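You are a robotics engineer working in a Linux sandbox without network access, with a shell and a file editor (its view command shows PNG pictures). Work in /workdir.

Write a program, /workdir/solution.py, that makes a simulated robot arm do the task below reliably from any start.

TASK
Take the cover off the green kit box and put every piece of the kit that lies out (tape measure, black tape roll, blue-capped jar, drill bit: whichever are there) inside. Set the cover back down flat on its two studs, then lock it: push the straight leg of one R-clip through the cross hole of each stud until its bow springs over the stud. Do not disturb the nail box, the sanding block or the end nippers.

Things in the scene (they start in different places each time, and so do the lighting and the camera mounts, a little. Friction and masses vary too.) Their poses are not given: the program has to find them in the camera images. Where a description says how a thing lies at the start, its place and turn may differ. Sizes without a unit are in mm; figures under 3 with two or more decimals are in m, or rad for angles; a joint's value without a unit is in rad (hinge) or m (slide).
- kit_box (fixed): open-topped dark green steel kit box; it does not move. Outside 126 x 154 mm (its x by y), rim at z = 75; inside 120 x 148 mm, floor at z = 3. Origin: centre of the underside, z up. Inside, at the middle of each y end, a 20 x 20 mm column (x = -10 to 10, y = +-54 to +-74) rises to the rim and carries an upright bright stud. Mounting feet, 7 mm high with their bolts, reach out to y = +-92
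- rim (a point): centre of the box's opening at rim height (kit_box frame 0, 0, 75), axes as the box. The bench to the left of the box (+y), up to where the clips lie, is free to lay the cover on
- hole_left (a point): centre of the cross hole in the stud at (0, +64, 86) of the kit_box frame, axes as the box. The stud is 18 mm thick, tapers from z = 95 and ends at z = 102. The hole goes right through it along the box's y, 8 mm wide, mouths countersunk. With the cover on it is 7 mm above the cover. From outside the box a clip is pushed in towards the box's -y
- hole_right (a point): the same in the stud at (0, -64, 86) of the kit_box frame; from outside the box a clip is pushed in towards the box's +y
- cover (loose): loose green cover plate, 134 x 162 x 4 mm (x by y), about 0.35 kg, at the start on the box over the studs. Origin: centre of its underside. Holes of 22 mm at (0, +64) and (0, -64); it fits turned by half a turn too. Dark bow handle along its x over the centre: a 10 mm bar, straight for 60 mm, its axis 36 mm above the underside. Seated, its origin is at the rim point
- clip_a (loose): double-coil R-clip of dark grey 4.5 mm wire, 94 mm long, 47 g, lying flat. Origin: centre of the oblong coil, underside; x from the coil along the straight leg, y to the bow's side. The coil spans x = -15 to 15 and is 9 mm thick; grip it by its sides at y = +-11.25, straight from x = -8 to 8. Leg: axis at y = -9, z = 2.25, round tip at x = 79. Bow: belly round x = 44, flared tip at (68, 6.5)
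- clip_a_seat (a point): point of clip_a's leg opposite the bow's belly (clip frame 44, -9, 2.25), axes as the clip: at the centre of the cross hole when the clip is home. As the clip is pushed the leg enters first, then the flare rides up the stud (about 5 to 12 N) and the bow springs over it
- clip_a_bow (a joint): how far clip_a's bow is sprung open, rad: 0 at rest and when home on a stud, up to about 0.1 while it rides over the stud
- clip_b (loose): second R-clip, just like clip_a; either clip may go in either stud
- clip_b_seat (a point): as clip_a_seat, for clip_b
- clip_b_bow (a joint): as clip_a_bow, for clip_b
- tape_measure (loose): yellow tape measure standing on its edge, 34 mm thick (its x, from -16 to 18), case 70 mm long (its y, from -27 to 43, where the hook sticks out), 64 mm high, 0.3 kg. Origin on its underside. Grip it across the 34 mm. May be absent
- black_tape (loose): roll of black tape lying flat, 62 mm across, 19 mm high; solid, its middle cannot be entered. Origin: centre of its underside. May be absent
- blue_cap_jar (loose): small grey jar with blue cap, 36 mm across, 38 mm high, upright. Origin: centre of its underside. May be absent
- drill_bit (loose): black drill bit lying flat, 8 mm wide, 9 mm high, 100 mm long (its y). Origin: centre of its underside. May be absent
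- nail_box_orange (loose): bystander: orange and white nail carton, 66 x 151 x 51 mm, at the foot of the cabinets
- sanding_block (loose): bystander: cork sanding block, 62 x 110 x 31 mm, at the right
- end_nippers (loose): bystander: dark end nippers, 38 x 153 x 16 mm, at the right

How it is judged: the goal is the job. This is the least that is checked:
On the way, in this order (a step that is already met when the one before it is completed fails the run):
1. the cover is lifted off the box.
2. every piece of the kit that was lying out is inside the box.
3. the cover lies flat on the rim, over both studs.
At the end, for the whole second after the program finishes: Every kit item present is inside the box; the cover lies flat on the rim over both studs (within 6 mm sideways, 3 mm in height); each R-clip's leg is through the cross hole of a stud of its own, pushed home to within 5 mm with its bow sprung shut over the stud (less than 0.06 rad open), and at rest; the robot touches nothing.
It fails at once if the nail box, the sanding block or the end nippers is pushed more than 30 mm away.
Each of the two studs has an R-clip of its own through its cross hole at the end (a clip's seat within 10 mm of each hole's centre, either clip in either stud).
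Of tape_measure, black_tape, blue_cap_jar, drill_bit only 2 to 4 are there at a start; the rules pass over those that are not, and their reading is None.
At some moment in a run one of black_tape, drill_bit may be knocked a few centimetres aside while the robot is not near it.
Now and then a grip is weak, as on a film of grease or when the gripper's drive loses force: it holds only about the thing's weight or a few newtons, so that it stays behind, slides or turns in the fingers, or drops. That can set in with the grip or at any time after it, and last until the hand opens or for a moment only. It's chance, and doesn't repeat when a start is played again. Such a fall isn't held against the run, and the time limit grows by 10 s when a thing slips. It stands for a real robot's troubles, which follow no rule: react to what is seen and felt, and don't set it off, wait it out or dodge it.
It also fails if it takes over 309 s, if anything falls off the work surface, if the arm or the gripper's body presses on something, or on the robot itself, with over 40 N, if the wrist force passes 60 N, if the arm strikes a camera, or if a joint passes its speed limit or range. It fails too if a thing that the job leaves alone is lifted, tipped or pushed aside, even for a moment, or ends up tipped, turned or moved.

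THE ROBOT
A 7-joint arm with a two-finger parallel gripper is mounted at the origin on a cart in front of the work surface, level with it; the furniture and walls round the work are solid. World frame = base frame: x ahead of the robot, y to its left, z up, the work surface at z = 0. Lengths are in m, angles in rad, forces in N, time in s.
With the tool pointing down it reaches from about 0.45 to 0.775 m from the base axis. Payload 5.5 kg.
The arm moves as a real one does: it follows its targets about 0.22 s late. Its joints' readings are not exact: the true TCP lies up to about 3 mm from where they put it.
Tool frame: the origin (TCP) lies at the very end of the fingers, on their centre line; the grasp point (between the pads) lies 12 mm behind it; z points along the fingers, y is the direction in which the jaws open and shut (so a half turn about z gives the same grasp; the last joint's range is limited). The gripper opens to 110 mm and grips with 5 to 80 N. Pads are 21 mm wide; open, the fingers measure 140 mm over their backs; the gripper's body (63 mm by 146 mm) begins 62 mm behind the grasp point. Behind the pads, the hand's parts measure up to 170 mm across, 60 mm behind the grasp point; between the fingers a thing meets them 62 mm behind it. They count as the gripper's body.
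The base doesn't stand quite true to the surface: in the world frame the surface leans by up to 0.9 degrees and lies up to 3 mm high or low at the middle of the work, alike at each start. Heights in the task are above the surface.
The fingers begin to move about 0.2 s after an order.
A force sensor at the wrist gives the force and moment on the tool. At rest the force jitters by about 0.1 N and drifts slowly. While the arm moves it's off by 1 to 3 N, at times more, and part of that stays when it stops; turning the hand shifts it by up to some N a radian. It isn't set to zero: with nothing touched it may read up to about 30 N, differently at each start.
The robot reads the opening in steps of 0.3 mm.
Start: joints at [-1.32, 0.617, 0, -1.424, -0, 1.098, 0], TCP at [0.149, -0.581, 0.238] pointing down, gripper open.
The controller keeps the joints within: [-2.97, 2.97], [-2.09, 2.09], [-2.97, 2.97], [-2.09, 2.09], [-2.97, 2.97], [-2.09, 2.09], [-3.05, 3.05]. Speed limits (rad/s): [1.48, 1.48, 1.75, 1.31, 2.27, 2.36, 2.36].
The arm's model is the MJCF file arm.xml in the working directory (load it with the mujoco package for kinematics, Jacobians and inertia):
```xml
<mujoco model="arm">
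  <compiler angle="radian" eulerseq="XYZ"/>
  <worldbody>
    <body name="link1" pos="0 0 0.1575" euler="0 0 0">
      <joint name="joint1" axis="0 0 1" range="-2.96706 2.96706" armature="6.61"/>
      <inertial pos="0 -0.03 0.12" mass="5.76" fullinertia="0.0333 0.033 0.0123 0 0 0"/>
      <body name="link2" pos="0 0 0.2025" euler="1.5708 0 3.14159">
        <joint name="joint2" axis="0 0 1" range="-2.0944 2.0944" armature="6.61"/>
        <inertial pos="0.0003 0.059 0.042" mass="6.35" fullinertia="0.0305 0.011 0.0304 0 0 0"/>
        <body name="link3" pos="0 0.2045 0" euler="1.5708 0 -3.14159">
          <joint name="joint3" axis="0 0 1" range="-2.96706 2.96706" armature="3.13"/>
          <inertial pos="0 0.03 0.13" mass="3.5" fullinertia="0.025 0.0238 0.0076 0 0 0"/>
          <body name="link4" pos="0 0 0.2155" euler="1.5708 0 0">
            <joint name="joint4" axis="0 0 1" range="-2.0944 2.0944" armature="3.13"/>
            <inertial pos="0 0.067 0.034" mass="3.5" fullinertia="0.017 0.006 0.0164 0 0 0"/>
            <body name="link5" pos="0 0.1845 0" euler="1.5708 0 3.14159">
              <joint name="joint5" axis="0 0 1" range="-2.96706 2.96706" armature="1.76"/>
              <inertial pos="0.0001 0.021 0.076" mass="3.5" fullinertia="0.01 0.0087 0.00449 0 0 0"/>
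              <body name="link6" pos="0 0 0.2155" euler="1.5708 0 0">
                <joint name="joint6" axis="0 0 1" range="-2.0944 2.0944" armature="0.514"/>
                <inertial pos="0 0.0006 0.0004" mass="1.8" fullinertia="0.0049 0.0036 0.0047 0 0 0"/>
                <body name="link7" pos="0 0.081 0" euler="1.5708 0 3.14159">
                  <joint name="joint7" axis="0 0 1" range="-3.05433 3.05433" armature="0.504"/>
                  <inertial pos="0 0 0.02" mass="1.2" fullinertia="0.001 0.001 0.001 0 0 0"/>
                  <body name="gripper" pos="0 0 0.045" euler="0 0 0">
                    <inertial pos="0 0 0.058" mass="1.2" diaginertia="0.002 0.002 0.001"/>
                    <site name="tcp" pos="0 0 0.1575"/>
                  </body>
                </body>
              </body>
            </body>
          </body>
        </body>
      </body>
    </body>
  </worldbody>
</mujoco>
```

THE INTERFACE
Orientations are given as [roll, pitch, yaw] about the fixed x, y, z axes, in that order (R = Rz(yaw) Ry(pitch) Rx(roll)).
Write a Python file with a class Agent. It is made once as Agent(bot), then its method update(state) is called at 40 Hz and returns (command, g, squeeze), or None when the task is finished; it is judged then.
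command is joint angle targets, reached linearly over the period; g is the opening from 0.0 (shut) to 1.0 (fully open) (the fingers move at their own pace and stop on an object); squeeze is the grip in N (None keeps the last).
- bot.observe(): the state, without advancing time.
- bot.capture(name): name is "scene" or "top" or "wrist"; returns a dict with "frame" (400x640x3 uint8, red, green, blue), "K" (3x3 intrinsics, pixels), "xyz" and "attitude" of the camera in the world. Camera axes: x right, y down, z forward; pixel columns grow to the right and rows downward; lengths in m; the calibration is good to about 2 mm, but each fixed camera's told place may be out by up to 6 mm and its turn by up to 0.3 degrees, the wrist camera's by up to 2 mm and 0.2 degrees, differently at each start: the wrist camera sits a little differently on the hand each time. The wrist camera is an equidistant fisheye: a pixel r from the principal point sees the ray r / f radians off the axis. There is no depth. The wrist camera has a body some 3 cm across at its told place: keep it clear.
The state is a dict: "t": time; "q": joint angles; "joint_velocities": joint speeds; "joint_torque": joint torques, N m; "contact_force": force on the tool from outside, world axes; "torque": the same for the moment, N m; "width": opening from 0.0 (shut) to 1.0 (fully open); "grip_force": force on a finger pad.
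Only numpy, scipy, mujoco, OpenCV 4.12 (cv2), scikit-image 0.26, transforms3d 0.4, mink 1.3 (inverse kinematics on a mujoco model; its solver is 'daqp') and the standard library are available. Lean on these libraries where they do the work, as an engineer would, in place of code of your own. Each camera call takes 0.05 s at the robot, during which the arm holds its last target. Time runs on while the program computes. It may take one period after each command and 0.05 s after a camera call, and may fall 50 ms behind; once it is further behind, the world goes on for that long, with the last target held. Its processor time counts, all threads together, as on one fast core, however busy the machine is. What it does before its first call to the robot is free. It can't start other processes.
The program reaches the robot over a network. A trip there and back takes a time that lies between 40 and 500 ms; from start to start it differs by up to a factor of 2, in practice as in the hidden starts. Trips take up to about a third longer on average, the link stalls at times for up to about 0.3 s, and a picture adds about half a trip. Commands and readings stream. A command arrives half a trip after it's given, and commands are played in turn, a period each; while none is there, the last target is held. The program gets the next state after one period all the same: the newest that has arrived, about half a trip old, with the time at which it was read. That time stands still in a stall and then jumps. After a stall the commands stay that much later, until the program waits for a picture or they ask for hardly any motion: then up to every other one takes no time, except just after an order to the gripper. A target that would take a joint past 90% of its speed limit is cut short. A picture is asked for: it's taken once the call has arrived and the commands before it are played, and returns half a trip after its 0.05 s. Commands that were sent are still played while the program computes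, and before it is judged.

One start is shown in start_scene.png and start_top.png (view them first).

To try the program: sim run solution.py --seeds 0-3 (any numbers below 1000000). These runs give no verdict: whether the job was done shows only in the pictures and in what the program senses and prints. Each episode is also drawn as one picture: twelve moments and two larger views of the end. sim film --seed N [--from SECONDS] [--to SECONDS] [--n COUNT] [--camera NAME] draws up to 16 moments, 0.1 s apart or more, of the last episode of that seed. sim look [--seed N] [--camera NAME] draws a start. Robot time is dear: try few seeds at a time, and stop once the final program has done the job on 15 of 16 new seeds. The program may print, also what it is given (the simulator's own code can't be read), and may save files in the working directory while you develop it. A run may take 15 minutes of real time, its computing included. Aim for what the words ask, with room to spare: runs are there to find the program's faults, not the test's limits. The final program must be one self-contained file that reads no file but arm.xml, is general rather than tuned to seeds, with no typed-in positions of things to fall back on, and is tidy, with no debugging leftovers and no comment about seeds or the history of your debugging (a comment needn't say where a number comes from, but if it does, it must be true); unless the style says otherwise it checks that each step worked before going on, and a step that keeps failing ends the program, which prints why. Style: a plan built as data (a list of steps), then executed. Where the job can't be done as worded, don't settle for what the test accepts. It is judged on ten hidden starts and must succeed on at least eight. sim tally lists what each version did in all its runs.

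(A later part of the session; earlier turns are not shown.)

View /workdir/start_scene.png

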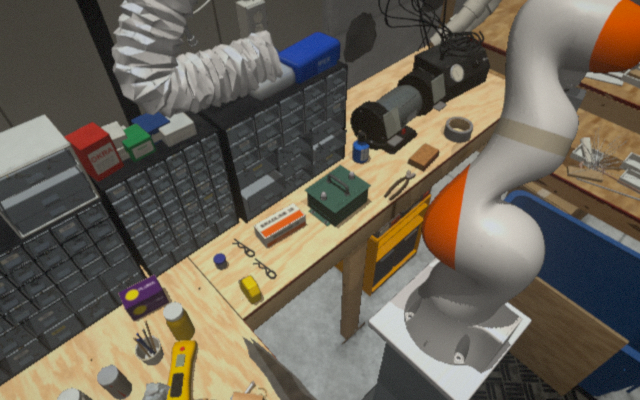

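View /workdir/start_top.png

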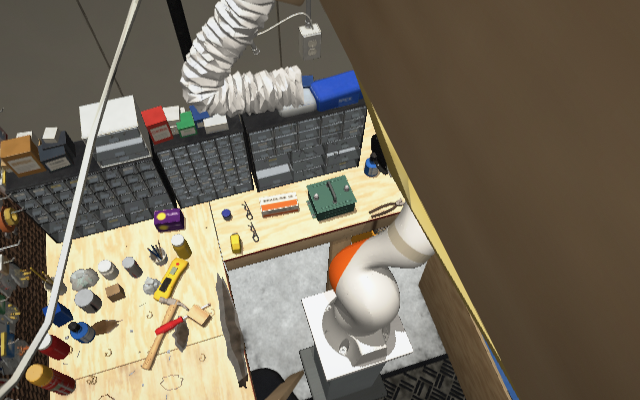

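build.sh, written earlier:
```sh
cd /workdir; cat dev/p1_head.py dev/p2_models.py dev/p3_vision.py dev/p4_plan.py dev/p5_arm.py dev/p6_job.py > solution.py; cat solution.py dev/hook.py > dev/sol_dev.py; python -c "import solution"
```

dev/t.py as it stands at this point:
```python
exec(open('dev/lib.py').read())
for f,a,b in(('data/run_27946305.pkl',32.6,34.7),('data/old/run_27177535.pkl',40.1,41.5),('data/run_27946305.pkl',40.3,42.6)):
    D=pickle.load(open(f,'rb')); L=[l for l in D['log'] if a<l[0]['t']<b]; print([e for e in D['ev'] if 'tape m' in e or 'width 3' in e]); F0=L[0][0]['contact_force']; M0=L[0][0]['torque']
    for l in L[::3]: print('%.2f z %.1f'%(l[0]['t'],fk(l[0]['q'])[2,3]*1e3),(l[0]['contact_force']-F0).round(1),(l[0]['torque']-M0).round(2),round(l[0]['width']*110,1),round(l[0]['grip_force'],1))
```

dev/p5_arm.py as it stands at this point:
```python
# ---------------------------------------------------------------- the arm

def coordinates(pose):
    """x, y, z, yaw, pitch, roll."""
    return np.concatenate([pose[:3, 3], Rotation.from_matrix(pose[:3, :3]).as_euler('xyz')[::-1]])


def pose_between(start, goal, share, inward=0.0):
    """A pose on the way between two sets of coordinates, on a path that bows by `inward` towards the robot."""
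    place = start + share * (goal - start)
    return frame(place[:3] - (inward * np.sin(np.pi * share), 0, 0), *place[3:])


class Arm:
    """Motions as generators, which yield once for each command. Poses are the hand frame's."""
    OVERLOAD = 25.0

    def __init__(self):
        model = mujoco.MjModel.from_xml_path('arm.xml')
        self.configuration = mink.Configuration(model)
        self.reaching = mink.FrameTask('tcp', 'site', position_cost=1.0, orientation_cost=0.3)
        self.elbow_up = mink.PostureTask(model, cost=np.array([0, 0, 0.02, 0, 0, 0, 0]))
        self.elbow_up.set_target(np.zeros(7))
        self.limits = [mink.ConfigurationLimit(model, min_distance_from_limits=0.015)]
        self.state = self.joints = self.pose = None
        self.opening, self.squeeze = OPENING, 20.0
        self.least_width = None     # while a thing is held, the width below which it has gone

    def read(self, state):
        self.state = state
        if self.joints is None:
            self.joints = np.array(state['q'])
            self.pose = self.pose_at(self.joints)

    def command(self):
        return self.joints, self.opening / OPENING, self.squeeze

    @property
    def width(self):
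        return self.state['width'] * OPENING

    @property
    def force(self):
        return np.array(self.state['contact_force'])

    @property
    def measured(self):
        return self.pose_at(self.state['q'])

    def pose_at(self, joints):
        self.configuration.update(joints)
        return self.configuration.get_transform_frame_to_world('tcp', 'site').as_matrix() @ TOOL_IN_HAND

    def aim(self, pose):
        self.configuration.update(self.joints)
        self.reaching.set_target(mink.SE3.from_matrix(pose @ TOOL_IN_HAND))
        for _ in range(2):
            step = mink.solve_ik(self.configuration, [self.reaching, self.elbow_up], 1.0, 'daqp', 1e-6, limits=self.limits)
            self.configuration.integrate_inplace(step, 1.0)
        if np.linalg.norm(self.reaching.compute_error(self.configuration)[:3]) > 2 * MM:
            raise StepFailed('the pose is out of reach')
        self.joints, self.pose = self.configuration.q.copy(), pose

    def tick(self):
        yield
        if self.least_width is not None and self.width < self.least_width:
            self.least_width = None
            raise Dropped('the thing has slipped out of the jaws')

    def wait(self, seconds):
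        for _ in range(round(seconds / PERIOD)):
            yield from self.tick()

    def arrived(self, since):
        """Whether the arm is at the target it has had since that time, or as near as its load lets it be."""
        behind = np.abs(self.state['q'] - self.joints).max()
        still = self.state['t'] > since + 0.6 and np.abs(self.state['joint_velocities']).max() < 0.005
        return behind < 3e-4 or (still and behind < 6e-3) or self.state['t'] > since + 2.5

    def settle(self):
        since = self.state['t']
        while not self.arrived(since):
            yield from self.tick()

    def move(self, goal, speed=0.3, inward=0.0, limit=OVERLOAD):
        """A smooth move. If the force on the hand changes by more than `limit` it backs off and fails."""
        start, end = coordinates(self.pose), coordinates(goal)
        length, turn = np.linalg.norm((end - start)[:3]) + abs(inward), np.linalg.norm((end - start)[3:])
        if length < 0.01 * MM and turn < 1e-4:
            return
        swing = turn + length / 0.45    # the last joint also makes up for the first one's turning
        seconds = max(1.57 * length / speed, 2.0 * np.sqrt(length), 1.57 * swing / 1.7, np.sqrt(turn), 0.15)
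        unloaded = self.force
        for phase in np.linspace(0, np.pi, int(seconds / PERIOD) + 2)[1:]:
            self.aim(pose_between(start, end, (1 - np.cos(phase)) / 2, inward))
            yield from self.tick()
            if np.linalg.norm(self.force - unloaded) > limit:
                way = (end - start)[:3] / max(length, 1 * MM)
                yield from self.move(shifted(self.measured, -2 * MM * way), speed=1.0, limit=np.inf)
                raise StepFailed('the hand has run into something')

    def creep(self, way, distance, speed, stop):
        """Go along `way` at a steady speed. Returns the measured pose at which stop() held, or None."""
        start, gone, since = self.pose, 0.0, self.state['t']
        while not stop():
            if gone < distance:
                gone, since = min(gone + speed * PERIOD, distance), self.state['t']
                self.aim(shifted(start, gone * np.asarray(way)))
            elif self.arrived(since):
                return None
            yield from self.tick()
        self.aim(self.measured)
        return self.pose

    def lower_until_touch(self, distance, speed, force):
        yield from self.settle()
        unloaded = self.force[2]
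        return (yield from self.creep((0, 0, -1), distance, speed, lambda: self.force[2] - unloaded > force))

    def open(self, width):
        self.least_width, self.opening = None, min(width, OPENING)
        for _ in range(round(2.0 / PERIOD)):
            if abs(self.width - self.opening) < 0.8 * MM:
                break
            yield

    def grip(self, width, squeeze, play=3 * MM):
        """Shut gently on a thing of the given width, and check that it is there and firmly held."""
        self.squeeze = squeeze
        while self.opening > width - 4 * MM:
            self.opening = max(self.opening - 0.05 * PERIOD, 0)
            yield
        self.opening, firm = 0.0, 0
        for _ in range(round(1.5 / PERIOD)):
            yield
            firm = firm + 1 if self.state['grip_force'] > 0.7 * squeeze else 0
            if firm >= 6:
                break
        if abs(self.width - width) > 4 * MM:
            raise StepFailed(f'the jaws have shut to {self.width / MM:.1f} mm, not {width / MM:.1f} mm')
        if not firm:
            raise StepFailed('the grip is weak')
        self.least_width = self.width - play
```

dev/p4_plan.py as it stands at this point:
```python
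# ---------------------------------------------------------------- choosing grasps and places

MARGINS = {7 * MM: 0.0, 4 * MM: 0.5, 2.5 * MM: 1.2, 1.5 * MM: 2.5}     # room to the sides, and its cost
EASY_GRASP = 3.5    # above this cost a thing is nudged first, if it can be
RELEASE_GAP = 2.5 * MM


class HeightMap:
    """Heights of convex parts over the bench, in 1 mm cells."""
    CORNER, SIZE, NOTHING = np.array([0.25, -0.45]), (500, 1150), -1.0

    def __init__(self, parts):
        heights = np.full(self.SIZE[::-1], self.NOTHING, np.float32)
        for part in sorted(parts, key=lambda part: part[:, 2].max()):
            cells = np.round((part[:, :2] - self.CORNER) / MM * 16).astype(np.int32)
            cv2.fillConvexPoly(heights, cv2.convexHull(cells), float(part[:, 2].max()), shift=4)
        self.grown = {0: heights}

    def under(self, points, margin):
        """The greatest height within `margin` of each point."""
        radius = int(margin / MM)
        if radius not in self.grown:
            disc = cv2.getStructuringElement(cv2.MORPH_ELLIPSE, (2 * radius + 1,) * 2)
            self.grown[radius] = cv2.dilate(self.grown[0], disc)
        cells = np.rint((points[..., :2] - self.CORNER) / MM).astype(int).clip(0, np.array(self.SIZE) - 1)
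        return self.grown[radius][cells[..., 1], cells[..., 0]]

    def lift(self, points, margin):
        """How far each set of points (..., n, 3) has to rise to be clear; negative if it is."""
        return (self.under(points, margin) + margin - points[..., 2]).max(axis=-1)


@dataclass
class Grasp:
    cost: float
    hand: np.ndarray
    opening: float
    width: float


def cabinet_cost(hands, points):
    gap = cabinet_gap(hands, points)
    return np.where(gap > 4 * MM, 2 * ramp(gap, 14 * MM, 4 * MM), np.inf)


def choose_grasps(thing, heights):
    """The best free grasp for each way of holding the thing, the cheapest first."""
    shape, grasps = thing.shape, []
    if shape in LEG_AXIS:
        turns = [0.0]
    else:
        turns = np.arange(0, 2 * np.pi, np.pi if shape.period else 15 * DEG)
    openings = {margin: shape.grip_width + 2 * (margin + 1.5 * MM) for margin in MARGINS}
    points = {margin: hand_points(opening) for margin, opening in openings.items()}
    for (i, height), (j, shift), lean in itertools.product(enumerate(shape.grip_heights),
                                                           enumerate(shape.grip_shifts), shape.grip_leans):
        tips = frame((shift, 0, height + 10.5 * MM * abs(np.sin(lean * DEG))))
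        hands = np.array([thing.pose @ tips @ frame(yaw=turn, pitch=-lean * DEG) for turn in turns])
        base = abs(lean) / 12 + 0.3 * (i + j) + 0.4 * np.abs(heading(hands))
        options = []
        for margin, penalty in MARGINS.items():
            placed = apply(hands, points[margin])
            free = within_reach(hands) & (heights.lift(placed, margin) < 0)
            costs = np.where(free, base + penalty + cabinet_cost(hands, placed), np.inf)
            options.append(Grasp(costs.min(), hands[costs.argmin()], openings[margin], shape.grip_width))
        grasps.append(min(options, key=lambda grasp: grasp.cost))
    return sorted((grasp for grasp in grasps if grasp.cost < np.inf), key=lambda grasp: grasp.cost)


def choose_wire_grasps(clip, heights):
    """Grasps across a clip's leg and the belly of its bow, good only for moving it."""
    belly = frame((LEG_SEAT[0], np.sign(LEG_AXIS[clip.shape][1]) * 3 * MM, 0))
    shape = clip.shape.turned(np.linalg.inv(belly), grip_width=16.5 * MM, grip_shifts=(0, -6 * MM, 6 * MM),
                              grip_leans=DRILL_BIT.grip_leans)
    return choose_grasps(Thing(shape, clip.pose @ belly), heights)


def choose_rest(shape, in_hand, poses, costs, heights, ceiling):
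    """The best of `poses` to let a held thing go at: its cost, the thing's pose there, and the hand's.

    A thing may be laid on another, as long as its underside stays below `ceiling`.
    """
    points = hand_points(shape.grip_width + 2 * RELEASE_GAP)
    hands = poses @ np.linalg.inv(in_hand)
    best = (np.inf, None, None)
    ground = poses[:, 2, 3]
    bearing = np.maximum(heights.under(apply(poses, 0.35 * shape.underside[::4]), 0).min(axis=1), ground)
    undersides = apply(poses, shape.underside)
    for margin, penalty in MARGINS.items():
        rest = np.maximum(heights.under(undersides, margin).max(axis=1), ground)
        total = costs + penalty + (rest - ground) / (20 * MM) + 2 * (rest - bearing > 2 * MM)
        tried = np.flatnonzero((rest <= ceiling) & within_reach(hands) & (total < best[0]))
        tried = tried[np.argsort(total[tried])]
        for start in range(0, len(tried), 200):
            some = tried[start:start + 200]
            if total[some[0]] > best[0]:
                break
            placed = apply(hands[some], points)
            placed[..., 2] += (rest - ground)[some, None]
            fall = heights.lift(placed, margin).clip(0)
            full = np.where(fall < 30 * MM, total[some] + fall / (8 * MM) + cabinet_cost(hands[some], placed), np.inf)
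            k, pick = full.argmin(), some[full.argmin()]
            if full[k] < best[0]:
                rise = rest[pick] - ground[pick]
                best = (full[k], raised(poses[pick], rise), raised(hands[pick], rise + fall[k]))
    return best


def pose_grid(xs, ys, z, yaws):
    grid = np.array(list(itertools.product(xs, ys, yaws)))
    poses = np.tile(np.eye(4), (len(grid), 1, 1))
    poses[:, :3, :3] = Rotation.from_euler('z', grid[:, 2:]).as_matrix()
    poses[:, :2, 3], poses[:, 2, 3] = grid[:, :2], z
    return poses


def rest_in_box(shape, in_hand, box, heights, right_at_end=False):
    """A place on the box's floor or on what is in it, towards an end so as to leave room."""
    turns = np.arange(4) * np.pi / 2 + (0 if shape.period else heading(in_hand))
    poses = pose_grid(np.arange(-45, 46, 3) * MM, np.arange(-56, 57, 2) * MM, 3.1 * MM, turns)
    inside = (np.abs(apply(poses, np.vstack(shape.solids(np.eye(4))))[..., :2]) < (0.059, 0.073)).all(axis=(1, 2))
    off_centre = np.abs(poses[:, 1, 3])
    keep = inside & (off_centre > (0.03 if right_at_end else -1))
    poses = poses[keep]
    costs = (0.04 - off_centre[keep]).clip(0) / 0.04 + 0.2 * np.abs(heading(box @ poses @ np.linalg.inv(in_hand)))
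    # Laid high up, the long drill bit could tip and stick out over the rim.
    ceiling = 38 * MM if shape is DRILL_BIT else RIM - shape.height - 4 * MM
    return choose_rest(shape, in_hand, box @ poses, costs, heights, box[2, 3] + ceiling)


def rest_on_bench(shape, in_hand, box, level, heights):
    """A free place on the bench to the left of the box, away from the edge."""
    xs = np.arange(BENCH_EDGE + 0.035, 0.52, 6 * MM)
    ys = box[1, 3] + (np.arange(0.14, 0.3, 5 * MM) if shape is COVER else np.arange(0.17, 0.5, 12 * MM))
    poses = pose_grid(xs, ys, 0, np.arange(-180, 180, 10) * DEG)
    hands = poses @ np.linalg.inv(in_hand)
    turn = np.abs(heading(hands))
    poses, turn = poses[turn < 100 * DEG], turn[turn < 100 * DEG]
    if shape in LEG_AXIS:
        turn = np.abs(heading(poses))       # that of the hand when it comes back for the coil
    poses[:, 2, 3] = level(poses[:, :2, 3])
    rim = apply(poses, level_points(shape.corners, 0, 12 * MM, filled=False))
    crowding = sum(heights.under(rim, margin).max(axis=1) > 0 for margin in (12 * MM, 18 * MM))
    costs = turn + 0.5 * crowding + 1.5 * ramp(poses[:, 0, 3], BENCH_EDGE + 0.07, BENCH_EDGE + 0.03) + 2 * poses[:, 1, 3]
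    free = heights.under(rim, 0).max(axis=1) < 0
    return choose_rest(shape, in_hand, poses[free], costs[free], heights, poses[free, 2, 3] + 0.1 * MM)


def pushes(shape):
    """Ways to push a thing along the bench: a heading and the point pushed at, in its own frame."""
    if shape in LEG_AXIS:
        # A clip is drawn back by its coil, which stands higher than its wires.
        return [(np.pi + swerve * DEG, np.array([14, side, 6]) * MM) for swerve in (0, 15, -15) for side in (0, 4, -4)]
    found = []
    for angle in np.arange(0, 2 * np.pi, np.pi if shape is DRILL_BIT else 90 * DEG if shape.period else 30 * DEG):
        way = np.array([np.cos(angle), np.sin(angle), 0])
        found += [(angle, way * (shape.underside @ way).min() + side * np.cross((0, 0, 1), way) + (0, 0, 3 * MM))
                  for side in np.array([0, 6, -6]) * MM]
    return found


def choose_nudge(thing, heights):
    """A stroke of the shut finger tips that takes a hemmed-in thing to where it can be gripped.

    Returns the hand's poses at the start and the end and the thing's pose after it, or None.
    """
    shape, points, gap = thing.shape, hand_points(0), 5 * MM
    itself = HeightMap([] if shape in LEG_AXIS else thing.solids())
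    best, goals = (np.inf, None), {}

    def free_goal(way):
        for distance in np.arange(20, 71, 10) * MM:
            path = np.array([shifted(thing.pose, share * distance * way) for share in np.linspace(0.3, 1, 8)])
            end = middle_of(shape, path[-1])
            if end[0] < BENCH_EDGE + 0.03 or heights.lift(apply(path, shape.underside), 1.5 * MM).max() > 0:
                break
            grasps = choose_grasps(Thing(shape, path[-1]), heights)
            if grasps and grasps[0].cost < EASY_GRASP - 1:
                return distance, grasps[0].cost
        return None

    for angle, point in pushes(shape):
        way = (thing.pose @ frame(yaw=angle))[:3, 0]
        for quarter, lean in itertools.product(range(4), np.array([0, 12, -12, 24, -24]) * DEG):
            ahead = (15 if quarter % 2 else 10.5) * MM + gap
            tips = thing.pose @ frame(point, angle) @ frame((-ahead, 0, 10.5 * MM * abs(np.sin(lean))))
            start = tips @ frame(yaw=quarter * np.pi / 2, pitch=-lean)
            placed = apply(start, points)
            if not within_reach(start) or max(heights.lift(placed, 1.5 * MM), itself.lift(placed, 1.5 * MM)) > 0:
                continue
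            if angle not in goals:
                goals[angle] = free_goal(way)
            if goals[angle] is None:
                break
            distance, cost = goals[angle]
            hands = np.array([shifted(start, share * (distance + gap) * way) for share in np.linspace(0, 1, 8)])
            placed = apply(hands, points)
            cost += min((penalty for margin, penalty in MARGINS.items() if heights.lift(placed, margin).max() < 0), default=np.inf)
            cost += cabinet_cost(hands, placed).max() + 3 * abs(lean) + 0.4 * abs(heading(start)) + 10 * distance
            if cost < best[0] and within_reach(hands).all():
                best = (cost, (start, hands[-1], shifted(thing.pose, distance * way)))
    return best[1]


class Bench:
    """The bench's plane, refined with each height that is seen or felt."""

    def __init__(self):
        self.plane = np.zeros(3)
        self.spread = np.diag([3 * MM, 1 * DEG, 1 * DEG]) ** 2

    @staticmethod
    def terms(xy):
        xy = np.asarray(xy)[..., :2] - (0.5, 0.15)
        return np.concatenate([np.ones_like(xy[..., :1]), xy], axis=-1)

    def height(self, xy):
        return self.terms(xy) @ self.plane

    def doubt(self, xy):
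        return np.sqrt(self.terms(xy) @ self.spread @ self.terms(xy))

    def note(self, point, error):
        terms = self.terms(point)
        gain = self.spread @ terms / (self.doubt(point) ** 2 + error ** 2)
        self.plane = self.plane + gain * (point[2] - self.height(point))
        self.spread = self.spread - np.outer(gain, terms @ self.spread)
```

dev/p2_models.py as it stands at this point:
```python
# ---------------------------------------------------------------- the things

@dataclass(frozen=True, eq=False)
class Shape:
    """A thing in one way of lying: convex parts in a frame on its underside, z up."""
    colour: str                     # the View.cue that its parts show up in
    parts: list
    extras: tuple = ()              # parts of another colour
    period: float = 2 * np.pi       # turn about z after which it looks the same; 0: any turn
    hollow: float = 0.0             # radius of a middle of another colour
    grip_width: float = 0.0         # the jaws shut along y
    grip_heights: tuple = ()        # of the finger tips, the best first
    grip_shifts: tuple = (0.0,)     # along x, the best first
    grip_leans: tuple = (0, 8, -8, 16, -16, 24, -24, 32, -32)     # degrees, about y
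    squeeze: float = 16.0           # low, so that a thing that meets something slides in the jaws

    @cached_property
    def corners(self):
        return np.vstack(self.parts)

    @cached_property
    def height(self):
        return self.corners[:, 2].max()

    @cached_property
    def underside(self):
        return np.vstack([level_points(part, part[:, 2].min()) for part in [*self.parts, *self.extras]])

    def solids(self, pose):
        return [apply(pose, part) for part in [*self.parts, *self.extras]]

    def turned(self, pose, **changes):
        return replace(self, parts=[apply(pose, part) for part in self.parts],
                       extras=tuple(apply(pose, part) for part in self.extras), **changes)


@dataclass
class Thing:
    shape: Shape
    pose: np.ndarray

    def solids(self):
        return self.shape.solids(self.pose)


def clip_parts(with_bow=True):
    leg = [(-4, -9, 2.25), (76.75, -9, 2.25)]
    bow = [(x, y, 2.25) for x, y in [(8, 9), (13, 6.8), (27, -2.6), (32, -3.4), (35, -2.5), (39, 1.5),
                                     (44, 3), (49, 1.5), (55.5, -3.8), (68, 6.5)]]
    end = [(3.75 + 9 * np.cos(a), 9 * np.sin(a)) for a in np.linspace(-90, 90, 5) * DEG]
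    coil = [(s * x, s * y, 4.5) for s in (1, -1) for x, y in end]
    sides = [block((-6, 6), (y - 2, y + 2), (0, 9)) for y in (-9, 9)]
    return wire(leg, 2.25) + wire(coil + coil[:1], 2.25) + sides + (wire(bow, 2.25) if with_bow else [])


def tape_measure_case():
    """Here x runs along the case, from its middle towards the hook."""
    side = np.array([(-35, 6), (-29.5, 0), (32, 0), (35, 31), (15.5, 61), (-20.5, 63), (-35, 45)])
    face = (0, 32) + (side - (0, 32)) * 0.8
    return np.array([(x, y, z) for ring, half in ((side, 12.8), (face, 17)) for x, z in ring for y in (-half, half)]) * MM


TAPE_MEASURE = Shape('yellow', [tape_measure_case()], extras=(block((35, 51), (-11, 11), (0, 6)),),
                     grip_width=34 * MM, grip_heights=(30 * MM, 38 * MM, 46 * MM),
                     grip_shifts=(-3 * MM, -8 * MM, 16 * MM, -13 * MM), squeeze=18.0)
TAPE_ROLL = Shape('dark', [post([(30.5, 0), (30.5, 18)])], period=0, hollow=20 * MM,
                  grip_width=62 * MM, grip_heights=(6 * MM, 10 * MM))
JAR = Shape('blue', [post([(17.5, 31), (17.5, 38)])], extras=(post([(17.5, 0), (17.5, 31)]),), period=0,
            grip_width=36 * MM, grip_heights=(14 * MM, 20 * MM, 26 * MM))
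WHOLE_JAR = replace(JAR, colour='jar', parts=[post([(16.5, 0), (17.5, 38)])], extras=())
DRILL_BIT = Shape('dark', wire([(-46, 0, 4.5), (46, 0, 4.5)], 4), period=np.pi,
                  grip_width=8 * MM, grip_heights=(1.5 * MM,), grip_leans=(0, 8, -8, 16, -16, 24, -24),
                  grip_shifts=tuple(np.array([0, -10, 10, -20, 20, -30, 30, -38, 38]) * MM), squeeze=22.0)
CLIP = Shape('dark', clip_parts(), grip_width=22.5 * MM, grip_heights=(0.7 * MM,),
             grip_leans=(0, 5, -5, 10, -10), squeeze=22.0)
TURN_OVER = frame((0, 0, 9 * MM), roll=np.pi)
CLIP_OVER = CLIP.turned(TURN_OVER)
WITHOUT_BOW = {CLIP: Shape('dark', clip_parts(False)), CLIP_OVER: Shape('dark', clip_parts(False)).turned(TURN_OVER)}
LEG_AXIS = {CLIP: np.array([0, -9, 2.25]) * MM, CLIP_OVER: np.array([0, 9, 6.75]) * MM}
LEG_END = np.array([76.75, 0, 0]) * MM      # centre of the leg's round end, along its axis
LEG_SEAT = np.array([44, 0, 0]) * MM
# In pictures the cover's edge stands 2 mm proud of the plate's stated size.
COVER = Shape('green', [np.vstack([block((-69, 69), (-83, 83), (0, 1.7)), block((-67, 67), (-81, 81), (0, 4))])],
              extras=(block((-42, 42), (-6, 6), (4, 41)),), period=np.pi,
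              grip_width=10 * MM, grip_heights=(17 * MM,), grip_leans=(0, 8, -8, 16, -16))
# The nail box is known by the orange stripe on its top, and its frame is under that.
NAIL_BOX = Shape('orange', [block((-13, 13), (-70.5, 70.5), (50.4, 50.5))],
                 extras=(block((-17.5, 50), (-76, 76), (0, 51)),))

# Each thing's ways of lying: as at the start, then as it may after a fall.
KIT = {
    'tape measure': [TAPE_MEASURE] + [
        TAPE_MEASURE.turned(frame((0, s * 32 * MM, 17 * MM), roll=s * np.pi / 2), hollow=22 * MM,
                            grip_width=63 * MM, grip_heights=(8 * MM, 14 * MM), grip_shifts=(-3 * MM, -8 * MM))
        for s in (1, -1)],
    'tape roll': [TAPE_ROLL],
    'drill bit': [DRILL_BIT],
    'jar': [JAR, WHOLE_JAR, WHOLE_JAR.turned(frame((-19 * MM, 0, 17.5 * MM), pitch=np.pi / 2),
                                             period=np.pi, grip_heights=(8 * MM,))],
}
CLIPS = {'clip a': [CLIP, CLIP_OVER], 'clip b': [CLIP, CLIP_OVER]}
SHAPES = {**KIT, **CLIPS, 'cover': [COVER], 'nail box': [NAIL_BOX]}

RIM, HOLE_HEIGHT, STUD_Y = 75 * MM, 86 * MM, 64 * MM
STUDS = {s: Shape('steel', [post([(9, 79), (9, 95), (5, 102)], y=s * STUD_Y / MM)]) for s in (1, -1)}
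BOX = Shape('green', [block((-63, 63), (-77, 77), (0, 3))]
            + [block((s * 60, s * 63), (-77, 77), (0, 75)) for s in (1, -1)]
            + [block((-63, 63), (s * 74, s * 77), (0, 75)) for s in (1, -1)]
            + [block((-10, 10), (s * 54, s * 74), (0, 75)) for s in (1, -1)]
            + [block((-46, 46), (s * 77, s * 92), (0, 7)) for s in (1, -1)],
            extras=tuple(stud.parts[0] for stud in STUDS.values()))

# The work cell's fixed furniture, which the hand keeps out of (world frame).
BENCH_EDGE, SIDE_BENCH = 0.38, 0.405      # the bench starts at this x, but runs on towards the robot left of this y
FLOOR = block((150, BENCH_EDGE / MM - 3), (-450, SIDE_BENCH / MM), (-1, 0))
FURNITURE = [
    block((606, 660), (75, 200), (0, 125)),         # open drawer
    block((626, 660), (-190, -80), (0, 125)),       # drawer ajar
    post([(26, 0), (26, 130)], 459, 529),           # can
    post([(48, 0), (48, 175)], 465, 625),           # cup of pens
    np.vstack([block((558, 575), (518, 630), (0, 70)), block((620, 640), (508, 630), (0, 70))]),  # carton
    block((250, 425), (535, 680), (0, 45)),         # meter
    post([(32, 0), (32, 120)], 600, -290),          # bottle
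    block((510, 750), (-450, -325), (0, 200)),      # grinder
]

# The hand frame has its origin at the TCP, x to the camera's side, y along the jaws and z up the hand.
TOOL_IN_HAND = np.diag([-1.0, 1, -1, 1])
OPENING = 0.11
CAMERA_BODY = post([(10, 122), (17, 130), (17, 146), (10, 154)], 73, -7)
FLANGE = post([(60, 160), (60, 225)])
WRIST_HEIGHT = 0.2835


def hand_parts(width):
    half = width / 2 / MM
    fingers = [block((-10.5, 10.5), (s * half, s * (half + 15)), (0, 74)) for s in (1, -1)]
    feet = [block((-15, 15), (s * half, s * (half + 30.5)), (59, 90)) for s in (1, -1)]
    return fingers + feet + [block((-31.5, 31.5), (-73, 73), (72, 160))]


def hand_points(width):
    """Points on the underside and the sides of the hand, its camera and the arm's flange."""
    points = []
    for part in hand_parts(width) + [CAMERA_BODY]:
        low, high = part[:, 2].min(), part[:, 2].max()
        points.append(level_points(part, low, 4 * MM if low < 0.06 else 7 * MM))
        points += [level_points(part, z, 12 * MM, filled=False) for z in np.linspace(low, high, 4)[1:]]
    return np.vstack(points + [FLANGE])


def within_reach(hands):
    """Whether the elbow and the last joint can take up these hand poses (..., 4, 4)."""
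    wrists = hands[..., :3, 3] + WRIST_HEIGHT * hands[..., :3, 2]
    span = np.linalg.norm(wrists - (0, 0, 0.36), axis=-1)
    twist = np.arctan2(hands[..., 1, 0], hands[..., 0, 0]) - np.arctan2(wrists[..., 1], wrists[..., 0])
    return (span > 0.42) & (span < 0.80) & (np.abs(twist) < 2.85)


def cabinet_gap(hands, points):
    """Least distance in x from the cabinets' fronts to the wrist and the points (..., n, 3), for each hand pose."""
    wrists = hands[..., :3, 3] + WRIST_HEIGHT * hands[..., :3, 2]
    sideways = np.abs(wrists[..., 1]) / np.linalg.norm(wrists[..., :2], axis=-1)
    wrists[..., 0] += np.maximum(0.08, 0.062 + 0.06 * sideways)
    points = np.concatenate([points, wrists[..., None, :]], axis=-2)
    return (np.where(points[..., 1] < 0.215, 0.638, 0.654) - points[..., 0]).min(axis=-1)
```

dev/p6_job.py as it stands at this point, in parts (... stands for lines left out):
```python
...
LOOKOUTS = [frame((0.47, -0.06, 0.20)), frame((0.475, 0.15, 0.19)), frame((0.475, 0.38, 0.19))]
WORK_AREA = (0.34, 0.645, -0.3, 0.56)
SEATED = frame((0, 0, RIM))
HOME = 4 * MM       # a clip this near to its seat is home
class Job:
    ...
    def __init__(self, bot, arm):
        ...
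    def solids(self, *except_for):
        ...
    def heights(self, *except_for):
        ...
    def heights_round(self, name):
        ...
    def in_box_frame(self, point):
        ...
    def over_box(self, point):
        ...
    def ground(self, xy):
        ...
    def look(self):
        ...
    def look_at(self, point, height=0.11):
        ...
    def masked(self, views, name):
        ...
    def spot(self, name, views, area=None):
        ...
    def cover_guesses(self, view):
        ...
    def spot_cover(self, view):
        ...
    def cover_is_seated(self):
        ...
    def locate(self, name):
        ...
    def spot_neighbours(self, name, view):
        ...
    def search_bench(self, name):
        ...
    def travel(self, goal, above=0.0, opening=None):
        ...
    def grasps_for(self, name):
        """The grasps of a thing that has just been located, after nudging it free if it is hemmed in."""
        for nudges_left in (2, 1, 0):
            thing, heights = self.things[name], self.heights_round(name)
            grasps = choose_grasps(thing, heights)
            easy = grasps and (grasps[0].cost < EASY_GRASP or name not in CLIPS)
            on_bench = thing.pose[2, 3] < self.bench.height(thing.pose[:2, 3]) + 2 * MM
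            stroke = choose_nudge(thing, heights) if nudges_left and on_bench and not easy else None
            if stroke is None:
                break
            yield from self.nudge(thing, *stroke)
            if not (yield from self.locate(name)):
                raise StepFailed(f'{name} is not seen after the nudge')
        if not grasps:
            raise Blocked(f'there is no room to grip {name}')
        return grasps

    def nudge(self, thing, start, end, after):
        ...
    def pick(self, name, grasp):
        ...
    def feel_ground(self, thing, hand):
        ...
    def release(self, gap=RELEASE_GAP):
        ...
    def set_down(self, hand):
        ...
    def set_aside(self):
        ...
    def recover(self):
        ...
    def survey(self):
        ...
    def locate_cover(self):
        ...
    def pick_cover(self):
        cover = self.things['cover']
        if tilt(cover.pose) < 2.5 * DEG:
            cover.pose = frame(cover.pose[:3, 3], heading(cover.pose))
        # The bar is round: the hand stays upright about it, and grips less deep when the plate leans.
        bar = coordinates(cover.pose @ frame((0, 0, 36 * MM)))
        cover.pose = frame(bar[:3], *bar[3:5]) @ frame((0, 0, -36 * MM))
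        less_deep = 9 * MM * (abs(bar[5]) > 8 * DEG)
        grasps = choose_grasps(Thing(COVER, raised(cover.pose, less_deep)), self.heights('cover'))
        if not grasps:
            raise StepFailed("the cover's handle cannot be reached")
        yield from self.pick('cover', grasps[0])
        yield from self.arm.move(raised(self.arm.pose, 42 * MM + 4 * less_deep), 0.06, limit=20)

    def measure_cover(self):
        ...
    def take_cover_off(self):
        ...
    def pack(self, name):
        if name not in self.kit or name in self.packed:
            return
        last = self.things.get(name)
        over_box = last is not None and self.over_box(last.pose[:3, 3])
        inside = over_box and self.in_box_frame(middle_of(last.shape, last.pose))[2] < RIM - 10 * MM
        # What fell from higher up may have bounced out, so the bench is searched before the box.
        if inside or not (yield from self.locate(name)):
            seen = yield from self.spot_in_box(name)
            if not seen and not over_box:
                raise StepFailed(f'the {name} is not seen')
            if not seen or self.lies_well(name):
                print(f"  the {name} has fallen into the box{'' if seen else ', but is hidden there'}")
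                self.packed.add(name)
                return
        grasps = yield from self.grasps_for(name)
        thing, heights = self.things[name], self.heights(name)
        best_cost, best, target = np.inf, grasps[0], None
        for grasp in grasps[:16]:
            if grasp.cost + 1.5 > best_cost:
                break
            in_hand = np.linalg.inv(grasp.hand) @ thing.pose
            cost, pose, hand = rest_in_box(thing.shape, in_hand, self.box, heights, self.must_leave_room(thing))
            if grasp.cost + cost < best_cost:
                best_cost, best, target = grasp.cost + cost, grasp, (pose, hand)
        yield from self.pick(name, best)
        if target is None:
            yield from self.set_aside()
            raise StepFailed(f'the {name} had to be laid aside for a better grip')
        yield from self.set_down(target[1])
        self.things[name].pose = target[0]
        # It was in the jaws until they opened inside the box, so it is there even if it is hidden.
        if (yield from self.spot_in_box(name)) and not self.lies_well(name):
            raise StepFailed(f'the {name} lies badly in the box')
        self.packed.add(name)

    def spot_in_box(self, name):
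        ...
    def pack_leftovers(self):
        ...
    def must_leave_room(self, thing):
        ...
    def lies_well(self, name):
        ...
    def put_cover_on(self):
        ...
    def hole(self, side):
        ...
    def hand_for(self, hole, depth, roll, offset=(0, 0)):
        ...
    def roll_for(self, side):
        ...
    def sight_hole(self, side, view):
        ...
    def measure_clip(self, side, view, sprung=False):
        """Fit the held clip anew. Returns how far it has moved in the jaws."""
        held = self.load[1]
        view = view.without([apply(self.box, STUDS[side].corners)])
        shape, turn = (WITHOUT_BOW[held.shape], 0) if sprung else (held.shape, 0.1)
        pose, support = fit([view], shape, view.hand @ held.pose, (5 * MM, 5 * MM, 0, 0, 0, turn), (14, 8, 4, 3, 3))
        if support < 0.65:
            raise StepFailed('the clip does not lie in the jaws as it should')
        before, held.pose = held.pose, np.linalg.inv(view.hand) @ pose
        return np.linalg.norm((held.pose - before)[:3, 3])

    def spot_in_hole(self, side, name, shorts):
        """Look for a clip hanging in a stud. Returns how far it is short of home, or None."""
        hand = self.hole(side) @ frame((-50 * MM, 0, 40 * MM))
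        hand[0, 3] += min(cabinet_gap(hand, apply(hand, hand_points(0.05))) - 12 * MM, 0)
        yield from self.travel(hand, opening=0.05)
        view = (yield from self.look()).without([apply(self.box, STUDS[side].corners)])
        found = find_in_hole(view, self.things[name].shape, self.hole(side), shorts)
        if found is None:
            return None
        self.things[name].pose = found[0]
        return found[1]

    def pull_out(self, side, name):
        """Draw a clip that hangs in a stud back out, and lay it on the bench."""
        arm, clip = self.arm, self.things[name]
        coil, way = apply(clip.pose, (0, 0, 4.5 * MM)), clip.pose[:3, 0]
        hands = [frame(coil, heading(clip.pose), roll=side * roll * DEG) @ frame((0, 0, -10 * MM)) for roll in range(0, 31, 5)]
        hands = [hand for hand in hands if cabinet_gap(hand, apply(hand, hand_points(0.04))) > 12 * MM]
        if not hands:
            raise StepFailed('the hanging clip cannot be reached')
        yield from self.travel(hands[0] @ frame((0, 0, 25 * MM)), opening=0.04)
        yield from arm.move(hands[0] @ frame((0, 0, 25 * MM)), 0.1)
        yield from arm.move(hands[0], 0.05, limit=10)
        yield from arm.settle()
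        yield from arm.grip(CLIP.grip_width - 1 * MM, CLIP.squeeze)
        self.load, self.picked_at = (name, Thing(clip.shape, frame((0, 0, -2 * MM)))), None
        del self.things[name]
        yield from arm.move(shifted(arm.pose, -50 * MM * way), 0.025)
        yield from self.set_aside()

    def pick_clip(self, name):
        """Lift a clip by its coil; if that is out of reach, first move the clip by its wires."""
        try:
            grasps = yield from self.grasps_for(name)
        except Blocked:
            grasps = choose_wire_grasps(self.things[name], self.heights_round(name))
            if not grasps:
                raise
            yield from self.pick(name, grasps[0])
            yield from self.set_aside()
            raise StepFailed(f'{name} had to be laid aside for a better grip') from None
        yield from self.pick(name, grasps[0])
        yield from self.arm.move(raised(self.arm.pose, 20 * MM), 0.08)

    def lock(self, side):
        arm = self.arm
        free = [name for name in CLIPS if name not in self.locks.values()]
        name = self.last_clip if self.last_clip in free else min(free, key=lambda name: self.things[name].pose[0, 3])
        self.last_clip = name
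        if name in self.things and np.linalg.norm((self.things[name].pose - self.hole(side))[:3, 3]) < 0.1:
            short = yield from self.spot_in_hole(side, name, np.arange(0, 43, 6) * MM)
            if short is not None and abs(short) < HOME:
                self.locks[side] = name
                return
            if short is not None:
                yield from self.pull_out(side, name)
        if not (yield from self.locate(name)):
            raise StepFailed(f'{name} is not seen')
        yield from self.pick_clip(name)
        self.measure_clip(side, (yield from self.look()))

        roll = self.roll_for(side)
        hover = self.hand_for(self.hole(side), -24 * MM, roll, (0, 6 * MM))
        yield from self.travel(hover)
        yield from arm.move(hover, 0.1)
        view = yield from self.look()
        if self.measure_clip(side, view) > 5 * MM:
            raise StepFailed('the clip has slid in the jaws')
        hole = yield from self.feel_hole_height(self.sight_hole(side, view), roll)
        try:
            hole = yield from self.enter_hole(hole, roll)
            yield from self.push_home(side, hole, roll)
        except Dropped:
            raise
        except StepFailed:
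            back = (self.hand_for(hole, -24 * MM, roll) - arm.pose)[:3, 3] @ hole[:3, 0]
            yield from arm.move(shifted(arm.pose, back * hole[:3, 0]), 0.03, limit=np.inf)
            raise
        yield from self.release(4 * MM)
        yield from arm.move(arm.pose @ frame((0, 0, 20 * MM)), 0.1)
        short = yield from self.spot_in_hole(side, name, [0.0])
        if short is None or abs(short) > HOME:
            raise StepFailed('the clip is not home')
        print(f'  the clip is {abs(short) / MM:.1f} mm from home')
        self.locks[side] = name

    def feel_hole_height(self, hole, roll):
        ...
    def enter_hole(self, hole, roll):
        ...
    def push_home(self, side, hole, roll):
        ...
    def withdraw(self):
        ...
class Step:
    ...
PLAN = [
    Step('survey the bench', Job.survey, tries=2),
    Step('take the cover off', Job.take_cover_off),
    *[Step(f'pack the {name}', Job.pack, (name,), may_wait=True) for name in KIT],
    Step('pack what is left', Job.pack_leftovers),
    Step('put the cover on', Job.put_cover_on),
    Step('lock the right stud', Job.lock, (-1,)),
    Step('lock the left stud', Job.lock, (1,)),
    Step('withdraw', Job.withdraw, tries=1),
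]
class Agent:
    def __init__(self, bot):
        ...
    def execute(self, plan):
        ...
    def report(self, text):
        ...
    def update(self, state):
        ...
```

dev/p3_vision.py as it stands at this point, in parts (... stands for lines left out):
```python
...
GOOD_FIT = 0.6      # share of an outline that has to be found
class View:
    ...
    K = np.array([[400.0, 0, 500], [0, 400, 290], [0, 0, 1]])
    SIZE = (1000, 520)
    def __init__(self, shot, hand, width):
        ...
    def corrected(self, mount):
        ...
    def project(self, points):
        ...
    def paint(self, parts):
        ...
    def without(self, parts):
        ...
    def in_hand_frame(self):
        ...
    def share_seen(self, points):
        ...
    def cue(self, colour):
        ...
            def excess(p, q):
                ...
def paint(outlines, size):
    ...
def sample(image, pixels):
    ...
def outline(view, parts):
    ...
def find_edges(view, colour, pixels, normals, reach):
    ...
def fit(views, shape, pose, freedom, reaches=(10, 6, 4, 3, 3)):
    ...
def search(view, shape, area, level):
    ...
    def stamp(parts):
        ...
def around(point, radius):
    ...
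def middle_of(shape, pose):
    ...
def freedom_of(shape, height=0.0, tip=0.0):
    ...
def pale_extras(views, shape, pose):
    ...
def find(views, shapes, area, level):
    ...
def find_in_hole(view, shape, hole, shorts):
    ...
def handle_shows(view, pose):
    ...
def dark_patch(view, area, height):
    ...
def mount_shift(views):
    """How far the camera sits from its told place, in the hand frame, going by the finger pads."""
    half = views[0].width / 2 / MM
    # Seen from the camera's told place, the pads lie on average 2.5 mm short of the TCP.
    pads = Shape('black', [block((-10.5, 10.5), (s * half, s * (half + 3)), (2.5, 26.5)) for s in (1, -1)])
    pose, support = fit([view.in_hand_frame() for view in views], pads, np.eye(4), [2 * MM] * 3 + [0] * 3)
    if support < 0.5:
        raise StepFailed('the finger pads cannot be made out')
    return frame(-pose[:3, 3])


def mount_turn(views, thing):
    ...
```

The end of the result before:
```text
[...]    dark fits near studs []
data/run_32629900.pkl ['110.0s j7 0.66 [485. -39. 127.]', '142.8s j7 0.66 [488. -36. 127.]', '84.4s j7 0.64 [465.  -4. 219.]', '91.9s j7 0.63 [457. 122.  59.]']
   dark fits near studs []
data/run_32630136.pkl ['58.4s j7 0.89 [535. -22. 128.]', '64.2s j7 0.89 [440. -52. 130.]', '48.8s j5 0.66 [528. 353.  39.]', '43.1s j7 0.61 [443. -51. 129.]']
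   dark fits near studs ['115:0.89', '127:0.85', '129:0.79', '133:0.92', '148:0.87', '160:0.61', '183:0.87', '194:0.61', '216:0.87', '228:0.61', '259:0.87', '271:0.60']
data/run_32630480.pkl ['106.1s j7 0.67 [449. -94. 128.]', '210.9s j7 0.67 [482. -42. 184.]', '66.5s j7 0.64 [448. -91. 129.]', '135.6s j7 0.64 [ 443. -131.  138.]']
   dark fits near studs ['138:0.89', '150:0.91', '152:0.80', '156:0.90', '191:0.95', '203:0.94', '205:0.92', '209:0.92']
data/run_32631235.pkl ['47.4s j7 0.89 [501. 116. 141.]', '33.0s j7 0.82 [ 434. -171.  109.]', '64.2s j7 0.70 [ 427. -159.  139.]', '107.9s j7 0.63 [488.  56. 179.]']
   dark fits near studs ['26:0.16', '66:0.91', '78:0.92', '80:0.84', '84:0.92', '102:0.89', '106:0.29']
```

```bash
cd /workdir && python - <<'E'
exec(open('dev/lib.py').read())
D=pickle.load(open('data/run_32630136.pkl','rb'))
for l in D['log']:
    if 57<l[0]['t']<59.3: print('%.3f'%l[0]['t'],np.round(l[0]['joint_velocities'],2)[[0,4,6]],round(heading(l[1])/DEG,1))
E
```

```text
57.025 [-0.07  0.11 -0.26] 21.2
57.033 [-0.08  0.11 -0.27] 22.1
57.058 [-0.1   0.12 -0.32] 23.0
57.083 [-0.12  0.14 -0.38] 24.0
57.092 [-0.12  0.15 -0.39] 25.0
57.117 [-0.14  0.18 -0.46] 26.0
57.142 [-0.17  0.21 -0.53] 27.0
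57.175 [-0.2   0.25 -0.64] 28.1
57.200 [-0.22  0.3  -0.73] 29.2
57.242 [-0.26  0.38 -0.89] 30.3
57.267 [-0.29  0.45 -1.  ] 31.4
57.300 [-0.32  0.55 -1.16] 32.5
57.325 [-0.35  0.63 -1.29] 33.7
57.342 [-0.36  0.7  -1.38] 34.9
57.367 [-0.38  0.79 -1.51] 36.0
57.392 [-0.4   0.87 -1.61] 37.2
57.425 [-0.41  0.98 -1.74] 38.4
57.450 [-0.41  1.05 -1.81] 39.6
57.467 [-0.41  1.09 -1.85] 40.8
57.492 [-0.41  1.14 -1.9 ] 42.0
57.517 [-0.41  1.2  -1.94] 43.2
57.550 [-0.4   1.25 -1.99] 44.4
57.575 [-0.4   1.29 -2.01] 45.5
57.600 [-0.39  1.32 -2.03] 46.7
57.625 [-0.39  1.34 -2.05] 47.9
57.650 [-0.39  1.36 -2.06] 49.0
57.675 [-0.39  1.37 -2.07] 50.2
57.700 [-0.39  1.38 -2.08] 51.3
57.717 [-0.39  1.38 -2.08] 52.4
57.742 [-0.4   1.38 -2.09] 53.5
57.767 [-0.41  1.37 -2.09] 54.6
57.792 [-0.42  1.36 -2.1 ] 55.7
57.792 [-0.42  1.36 -2.1 ] 56.7
57.792 [-0.42  1.36 -2.1 ] 57.7
57.842 [-0.44  1.32 -2.1 ] 58.7
57.867 [-0.46  1.29 -2.1 ] 59.7
57.892 [-0.47  1.26 -2.1 ] 60.6
57.950 [-0.52  1.19 -2.1 ] 61.5
57.967 [-0.53  1.16 -2.11] 62.4
57.992 [-0.55  1.12 -2.1 ] 63.2
58.017 [-0.58  1.08 -2.11] 64.0
58.025 [-0.59  1.06 -2.11] 64.8
58.025 [-0.59  1.06 -2.11] 65.5
58.025 [-0.59  1.06 -2.11] 66.2
58.125 [-0.69  0.87 -2.11] 66.9
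58.150 [-0.72  0.82 -2.11] 67.5
58.158 [-0.73  0.8  -2.11] 68.0
58.183 [-0.75  0.74 -2.11] 68.6
58.208 [-0.78  0.69 -2.11] 69.1
58.250 [-0.83  0.59 -2.11] 69.5
58.275 [-0.86  0.53 -2.11] 69.9
58.292 [-0.88  0.49 -2.11] 70.2
58.317 [-0.91  0.42 -2.11] 70.6
58.342 [-0.94  0.36 -2.11] 70.8
58.375 [-0.98  0.27 -2.11] 71.0
58.400 [-1.01  0.19 -2.11] 71.2
58.425 [-1.05  0.11 -2.11] 71.3
58.450 [-1.06  0.02 -2.06] 71.4
58.475 [-1.01 -0.04 -1.91] 71.4
58.500 [-0.93 -0.09 -1.71] 71.4
58.525 [-0.84 -0.12 -1.51] 71.4
58.542 [-0.77 -0.14 -1.38] 71.4
58.567 [-0.68 -0.15 -1.2 ] 71.4
58.592 [-0.6  -0.16 -1.04] 71.4
58.625 [-0.5  -0.17 -0.86] 71.4
58.650 [-0.44 -0.16 -0.74] 71.4
58.658 [-0.42 -0.16 -0.7 ] 71.4
58.675 [-0.39 -0.16 -0.64] 71.4
58.700 [-0.34 -0.15 -0.55] 71.4
58.750 [-0.25 -0.13 -0.41] 71.4
58.775 [-0.21 -0.12 -0.34] 71.4
58.800 [-0.18 -0.1  -0.29] 71.4
58.825 [-0.15 -0.09 -0.24] 71.4
58.850 [-0.12 -0.07 -0.2 ] 71.4
58.867 [-0.1  -0.06 -0.17] 71.4
58.892 [-0.08 -0.05 -0.14] 71.4
58.925 [-0.06 -0.03 -0.12] 71.4
58.950 [-0.05 -0.01 -0.11] 71.4
58.975 [-0.04 -0.   -0.1 ] 71.4
58.992 [-0.03  0.   -0.09] 71.4
59.017 [-0.03  0.02 -0.09] 71.4
59.050 [-0.02  0.03 -0.1 ] 71.4
59.075 [-0.02  0.05 -0.1 ] 71.4
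59.100 [-0.01  0.06 -0.11] 71.4
59.117 [-0.01  0.07 -0.11] 71.4
59.142 [-0.01  0.07 -0.12] 71.4
59.167 [-0.01  0.09 -0.13] 71.4
59.192 [-0.    0.09 -0.14] 71.4
59.217 [-0.    0.1  -0.15] 71.4
59.250 [-0.    0.11 -0.16] 71.4
59.275 [-0.    0.12 -0.17] 71.4
59.292 [-0.    0.13 -0.17] 71.4
59.292 [-0.    0.13 -0.17] 71.4
```

```bash
cd /workdir && cat > dev/ed.py <<'E'
def sub(f,a,b):
    s=open('dev/'+f).read(); assert s.count(a)==1,(f,a,s.count(a)); open('dev/'+f,'w').write(s.replace(a,b))
def cut(f,a,b,new=''):
    s=open('dev/'+f).read(); i=s.index(a); j=s.index(b,i); open('dev/'+f,'w').write(s[:i]+new+s[j:])
H,M,V,P,A,J='p1_head.py p2_models.py p3_vision.py p4_plan.py p5_arm.py p6_job.py'.split()
E
grep -n "pick_clip\|choose_wire\|JOINT_SPEEDS" dev/p[1-6]*.py; python - <<'E'
exec(open('dev/ed.py').read())
sub(A,"""        unloaded = self.force
        for phase in np.linspace(0, np.pi, int(seconds / PERIOD) + 2)[1:]:
            self.aim(pose_between(start, end, (1 - np.cos(phase)) / 2, inward))
            yield""","""        unloaded, phase = self.force, 0.0
        stride = full_stride = np.pi * PERIOD / seconds
        while phase < np.pi:
            phase, before = min(phase + stride, np.pi), self.joints
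            self.aim(pose_between(start, end, (1 - np.cos(phase)) / 2, inward))
            haste = (np.abs(self.joints - before) / (self.JOINT_SPEEDS * PERIOD)).max()
            stride = min(full_stride, stride / max(haste, 0.5))
            yield""")
sub(A,"    OVERLOAD = 25.0\n","    OVERLOAD = 25.0\n    JOINT_SPEEDS = 0.68 * np.array([1.48, 1.48, 1.75, 1.31, 2.27, 2.36, 2.36])\n")
# spare grips
cut(P,"def choose_wire_grasps","def choose_rest(",'''def choose_spare_grasps(thing, heights):
    """Grasps that are good only for moving a thing to where it can be gripped properly."""
    if thing.shape not in SPARE_GRIPS:
        return []
    place, width = SPARE_GRIPS[thing.shape]
    shape = thing.shape.turned(np.linalg.inv(place), grip_width=width, grip_shifts=(0, -6 * MM, 6 * MM),
                               grip_leans=DRILL_BIT.grip_leans)
    return choose_grasps(Thing(shape, thing.pose @ place), heights)


''')
cut(M,"# Each thing's ways of lying","    'tape roll': [TAPE_ROLL],",'''TAPE_MEASURE_FALLEN = {
    s: TAPE_MEASURE.turned(frame((0, s * 32 * MM, 17 * MM), roll=s * np.pi / 2), hollow=22 * MM, grip_width=63 * MM,
                           grip_heights=(8 * MM, 14 * MM, 20 * MM), grip_shifts=(-3 * MM, -8 * MM))
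    for s in (1, -1)}
# Where else a thing can be held, and its width there: a clip across its leg and bow, the case by its ends.
SPARE_GRIPS = {CLIP: (frame((44 * MM, -3 * MM, 0)), 16.5 * MM), CLIP_OVER: (frame((44 * MM, 3 * MM, 0)), 16.5 * MM),
               **{shape: (frame(yaw=np.pi / 2), 69 * MM) for shape in TAPE_MEASURE_FALLEN.values()}}

# Each thing's ways of lying: as at the start, then as it may after a fall.
KIT = {
    'tape measure': [TAPE_MEASURE, *TAPE_MEASURE_FALLEN.values()],
''')
cut(J,"    def pick_clip(","    def lock(")
sub(J,"        yield from self.pick_clip(name)\n","""        grasps = yield from self.grasps_for(name)
        yield from self.pick(name, grasps[0])
        yield from arm.move(raised(arm.pose, 20 * MM), 0.08)
""")
sub(J,"""        if not grasps:
            raise Blocked(f'there is no room to grip {name}')
        return grasps
""","""        if grasps:
            return grasps
        grasps = choose_spare_grasps(thing, heights)
        if not grasps:
            raise Blocked(f'there is no room to grip {name}')
        yield from self.pick(name, grasps[0])
        yield from self.set_aside()
        raise StepFailed(f'{name} had to be laid aside for a better grip')
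""")
sub(J,"""        if support < 0.65:
            raise StepFailed('the clip does not lie in the jaws as it should')
""","""        if support < 0.5:
            if sprung:
                return 0.0      # little of it shows in the stud, where it cannot turn; its seat is checked later
            raise StepFailed('the clip does not lie in the jaws as it should')
""")
cut(J,"        hand = self.hole(side) @ frame((-50 * MM, 0, 40 * MM))","    def pull_out",'''        for back, up in np.array([(50, 40), (70, 65)]) * MM:
            hand = self.hole(side) @ frame((-back, 0, up))
            hand[0, 3] += min(cabinet_gap(hand, apply(hand, hand_points(0.05))) - 12 * MM, 0)
            yield from self.travel(hand, opening=0.05)
            view = (yield from self.look()).without([apply(self.box, STUDS[side].corners)])
            found = find_in_hole(view, self.things[name].shape, self.hole(side), shorts)
            if found:
                self.things[name].pose, short = found
                return short
        return None

''')
E
sh dev/build.sh; python - <<'E'
exec(open('dev/lib.py').read())
D=pickle.load(open('data/run_32629900.pkl','rb'))
s=[s for s in D['shots'] if 38<s['t']<40][0]
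f=max((x for x in s['fits'] if x[0]=='yellow'),key=lambda x:x[3])
sh=[k for k in KIT['tape measure'] if np.allclose(k.parts[0],f[1][0])][0]; th=Thing(sh,f[2]); print(fmt(th.pose))
h=HeightMap(FURNITURE+BOX.solids(s['box'])+[p for k,v in s['things'].items() if k!='tape measure' for p in v])
for g in choose_grasps(th,h)[:3]+[None]+choose_spare_grasps(th,h)[:3]: print(g and (round(g.cost,1),fmt(g.hand),g.opening))
E
```

```text
dev/p4_plan.py:70:def choose_wire_grasps(clip, heights):
dev/p6_job.py:541:    def pick_clip(self, name):
dev/p6_job.py:546:            grasps = choose_wire_grasps(self.things[name], self.heights_round(name))
dev/p6_job.py:569:        yield from self.pick_clip(name)
[533.1  92.2  -0.8] yaw 43.0 rp [0. 0.]
(np.float64(2.1), '[530.9  90.1  19.2] yaw 43.0 rp [0. 0.]', 0.07100000000000001)
None
```

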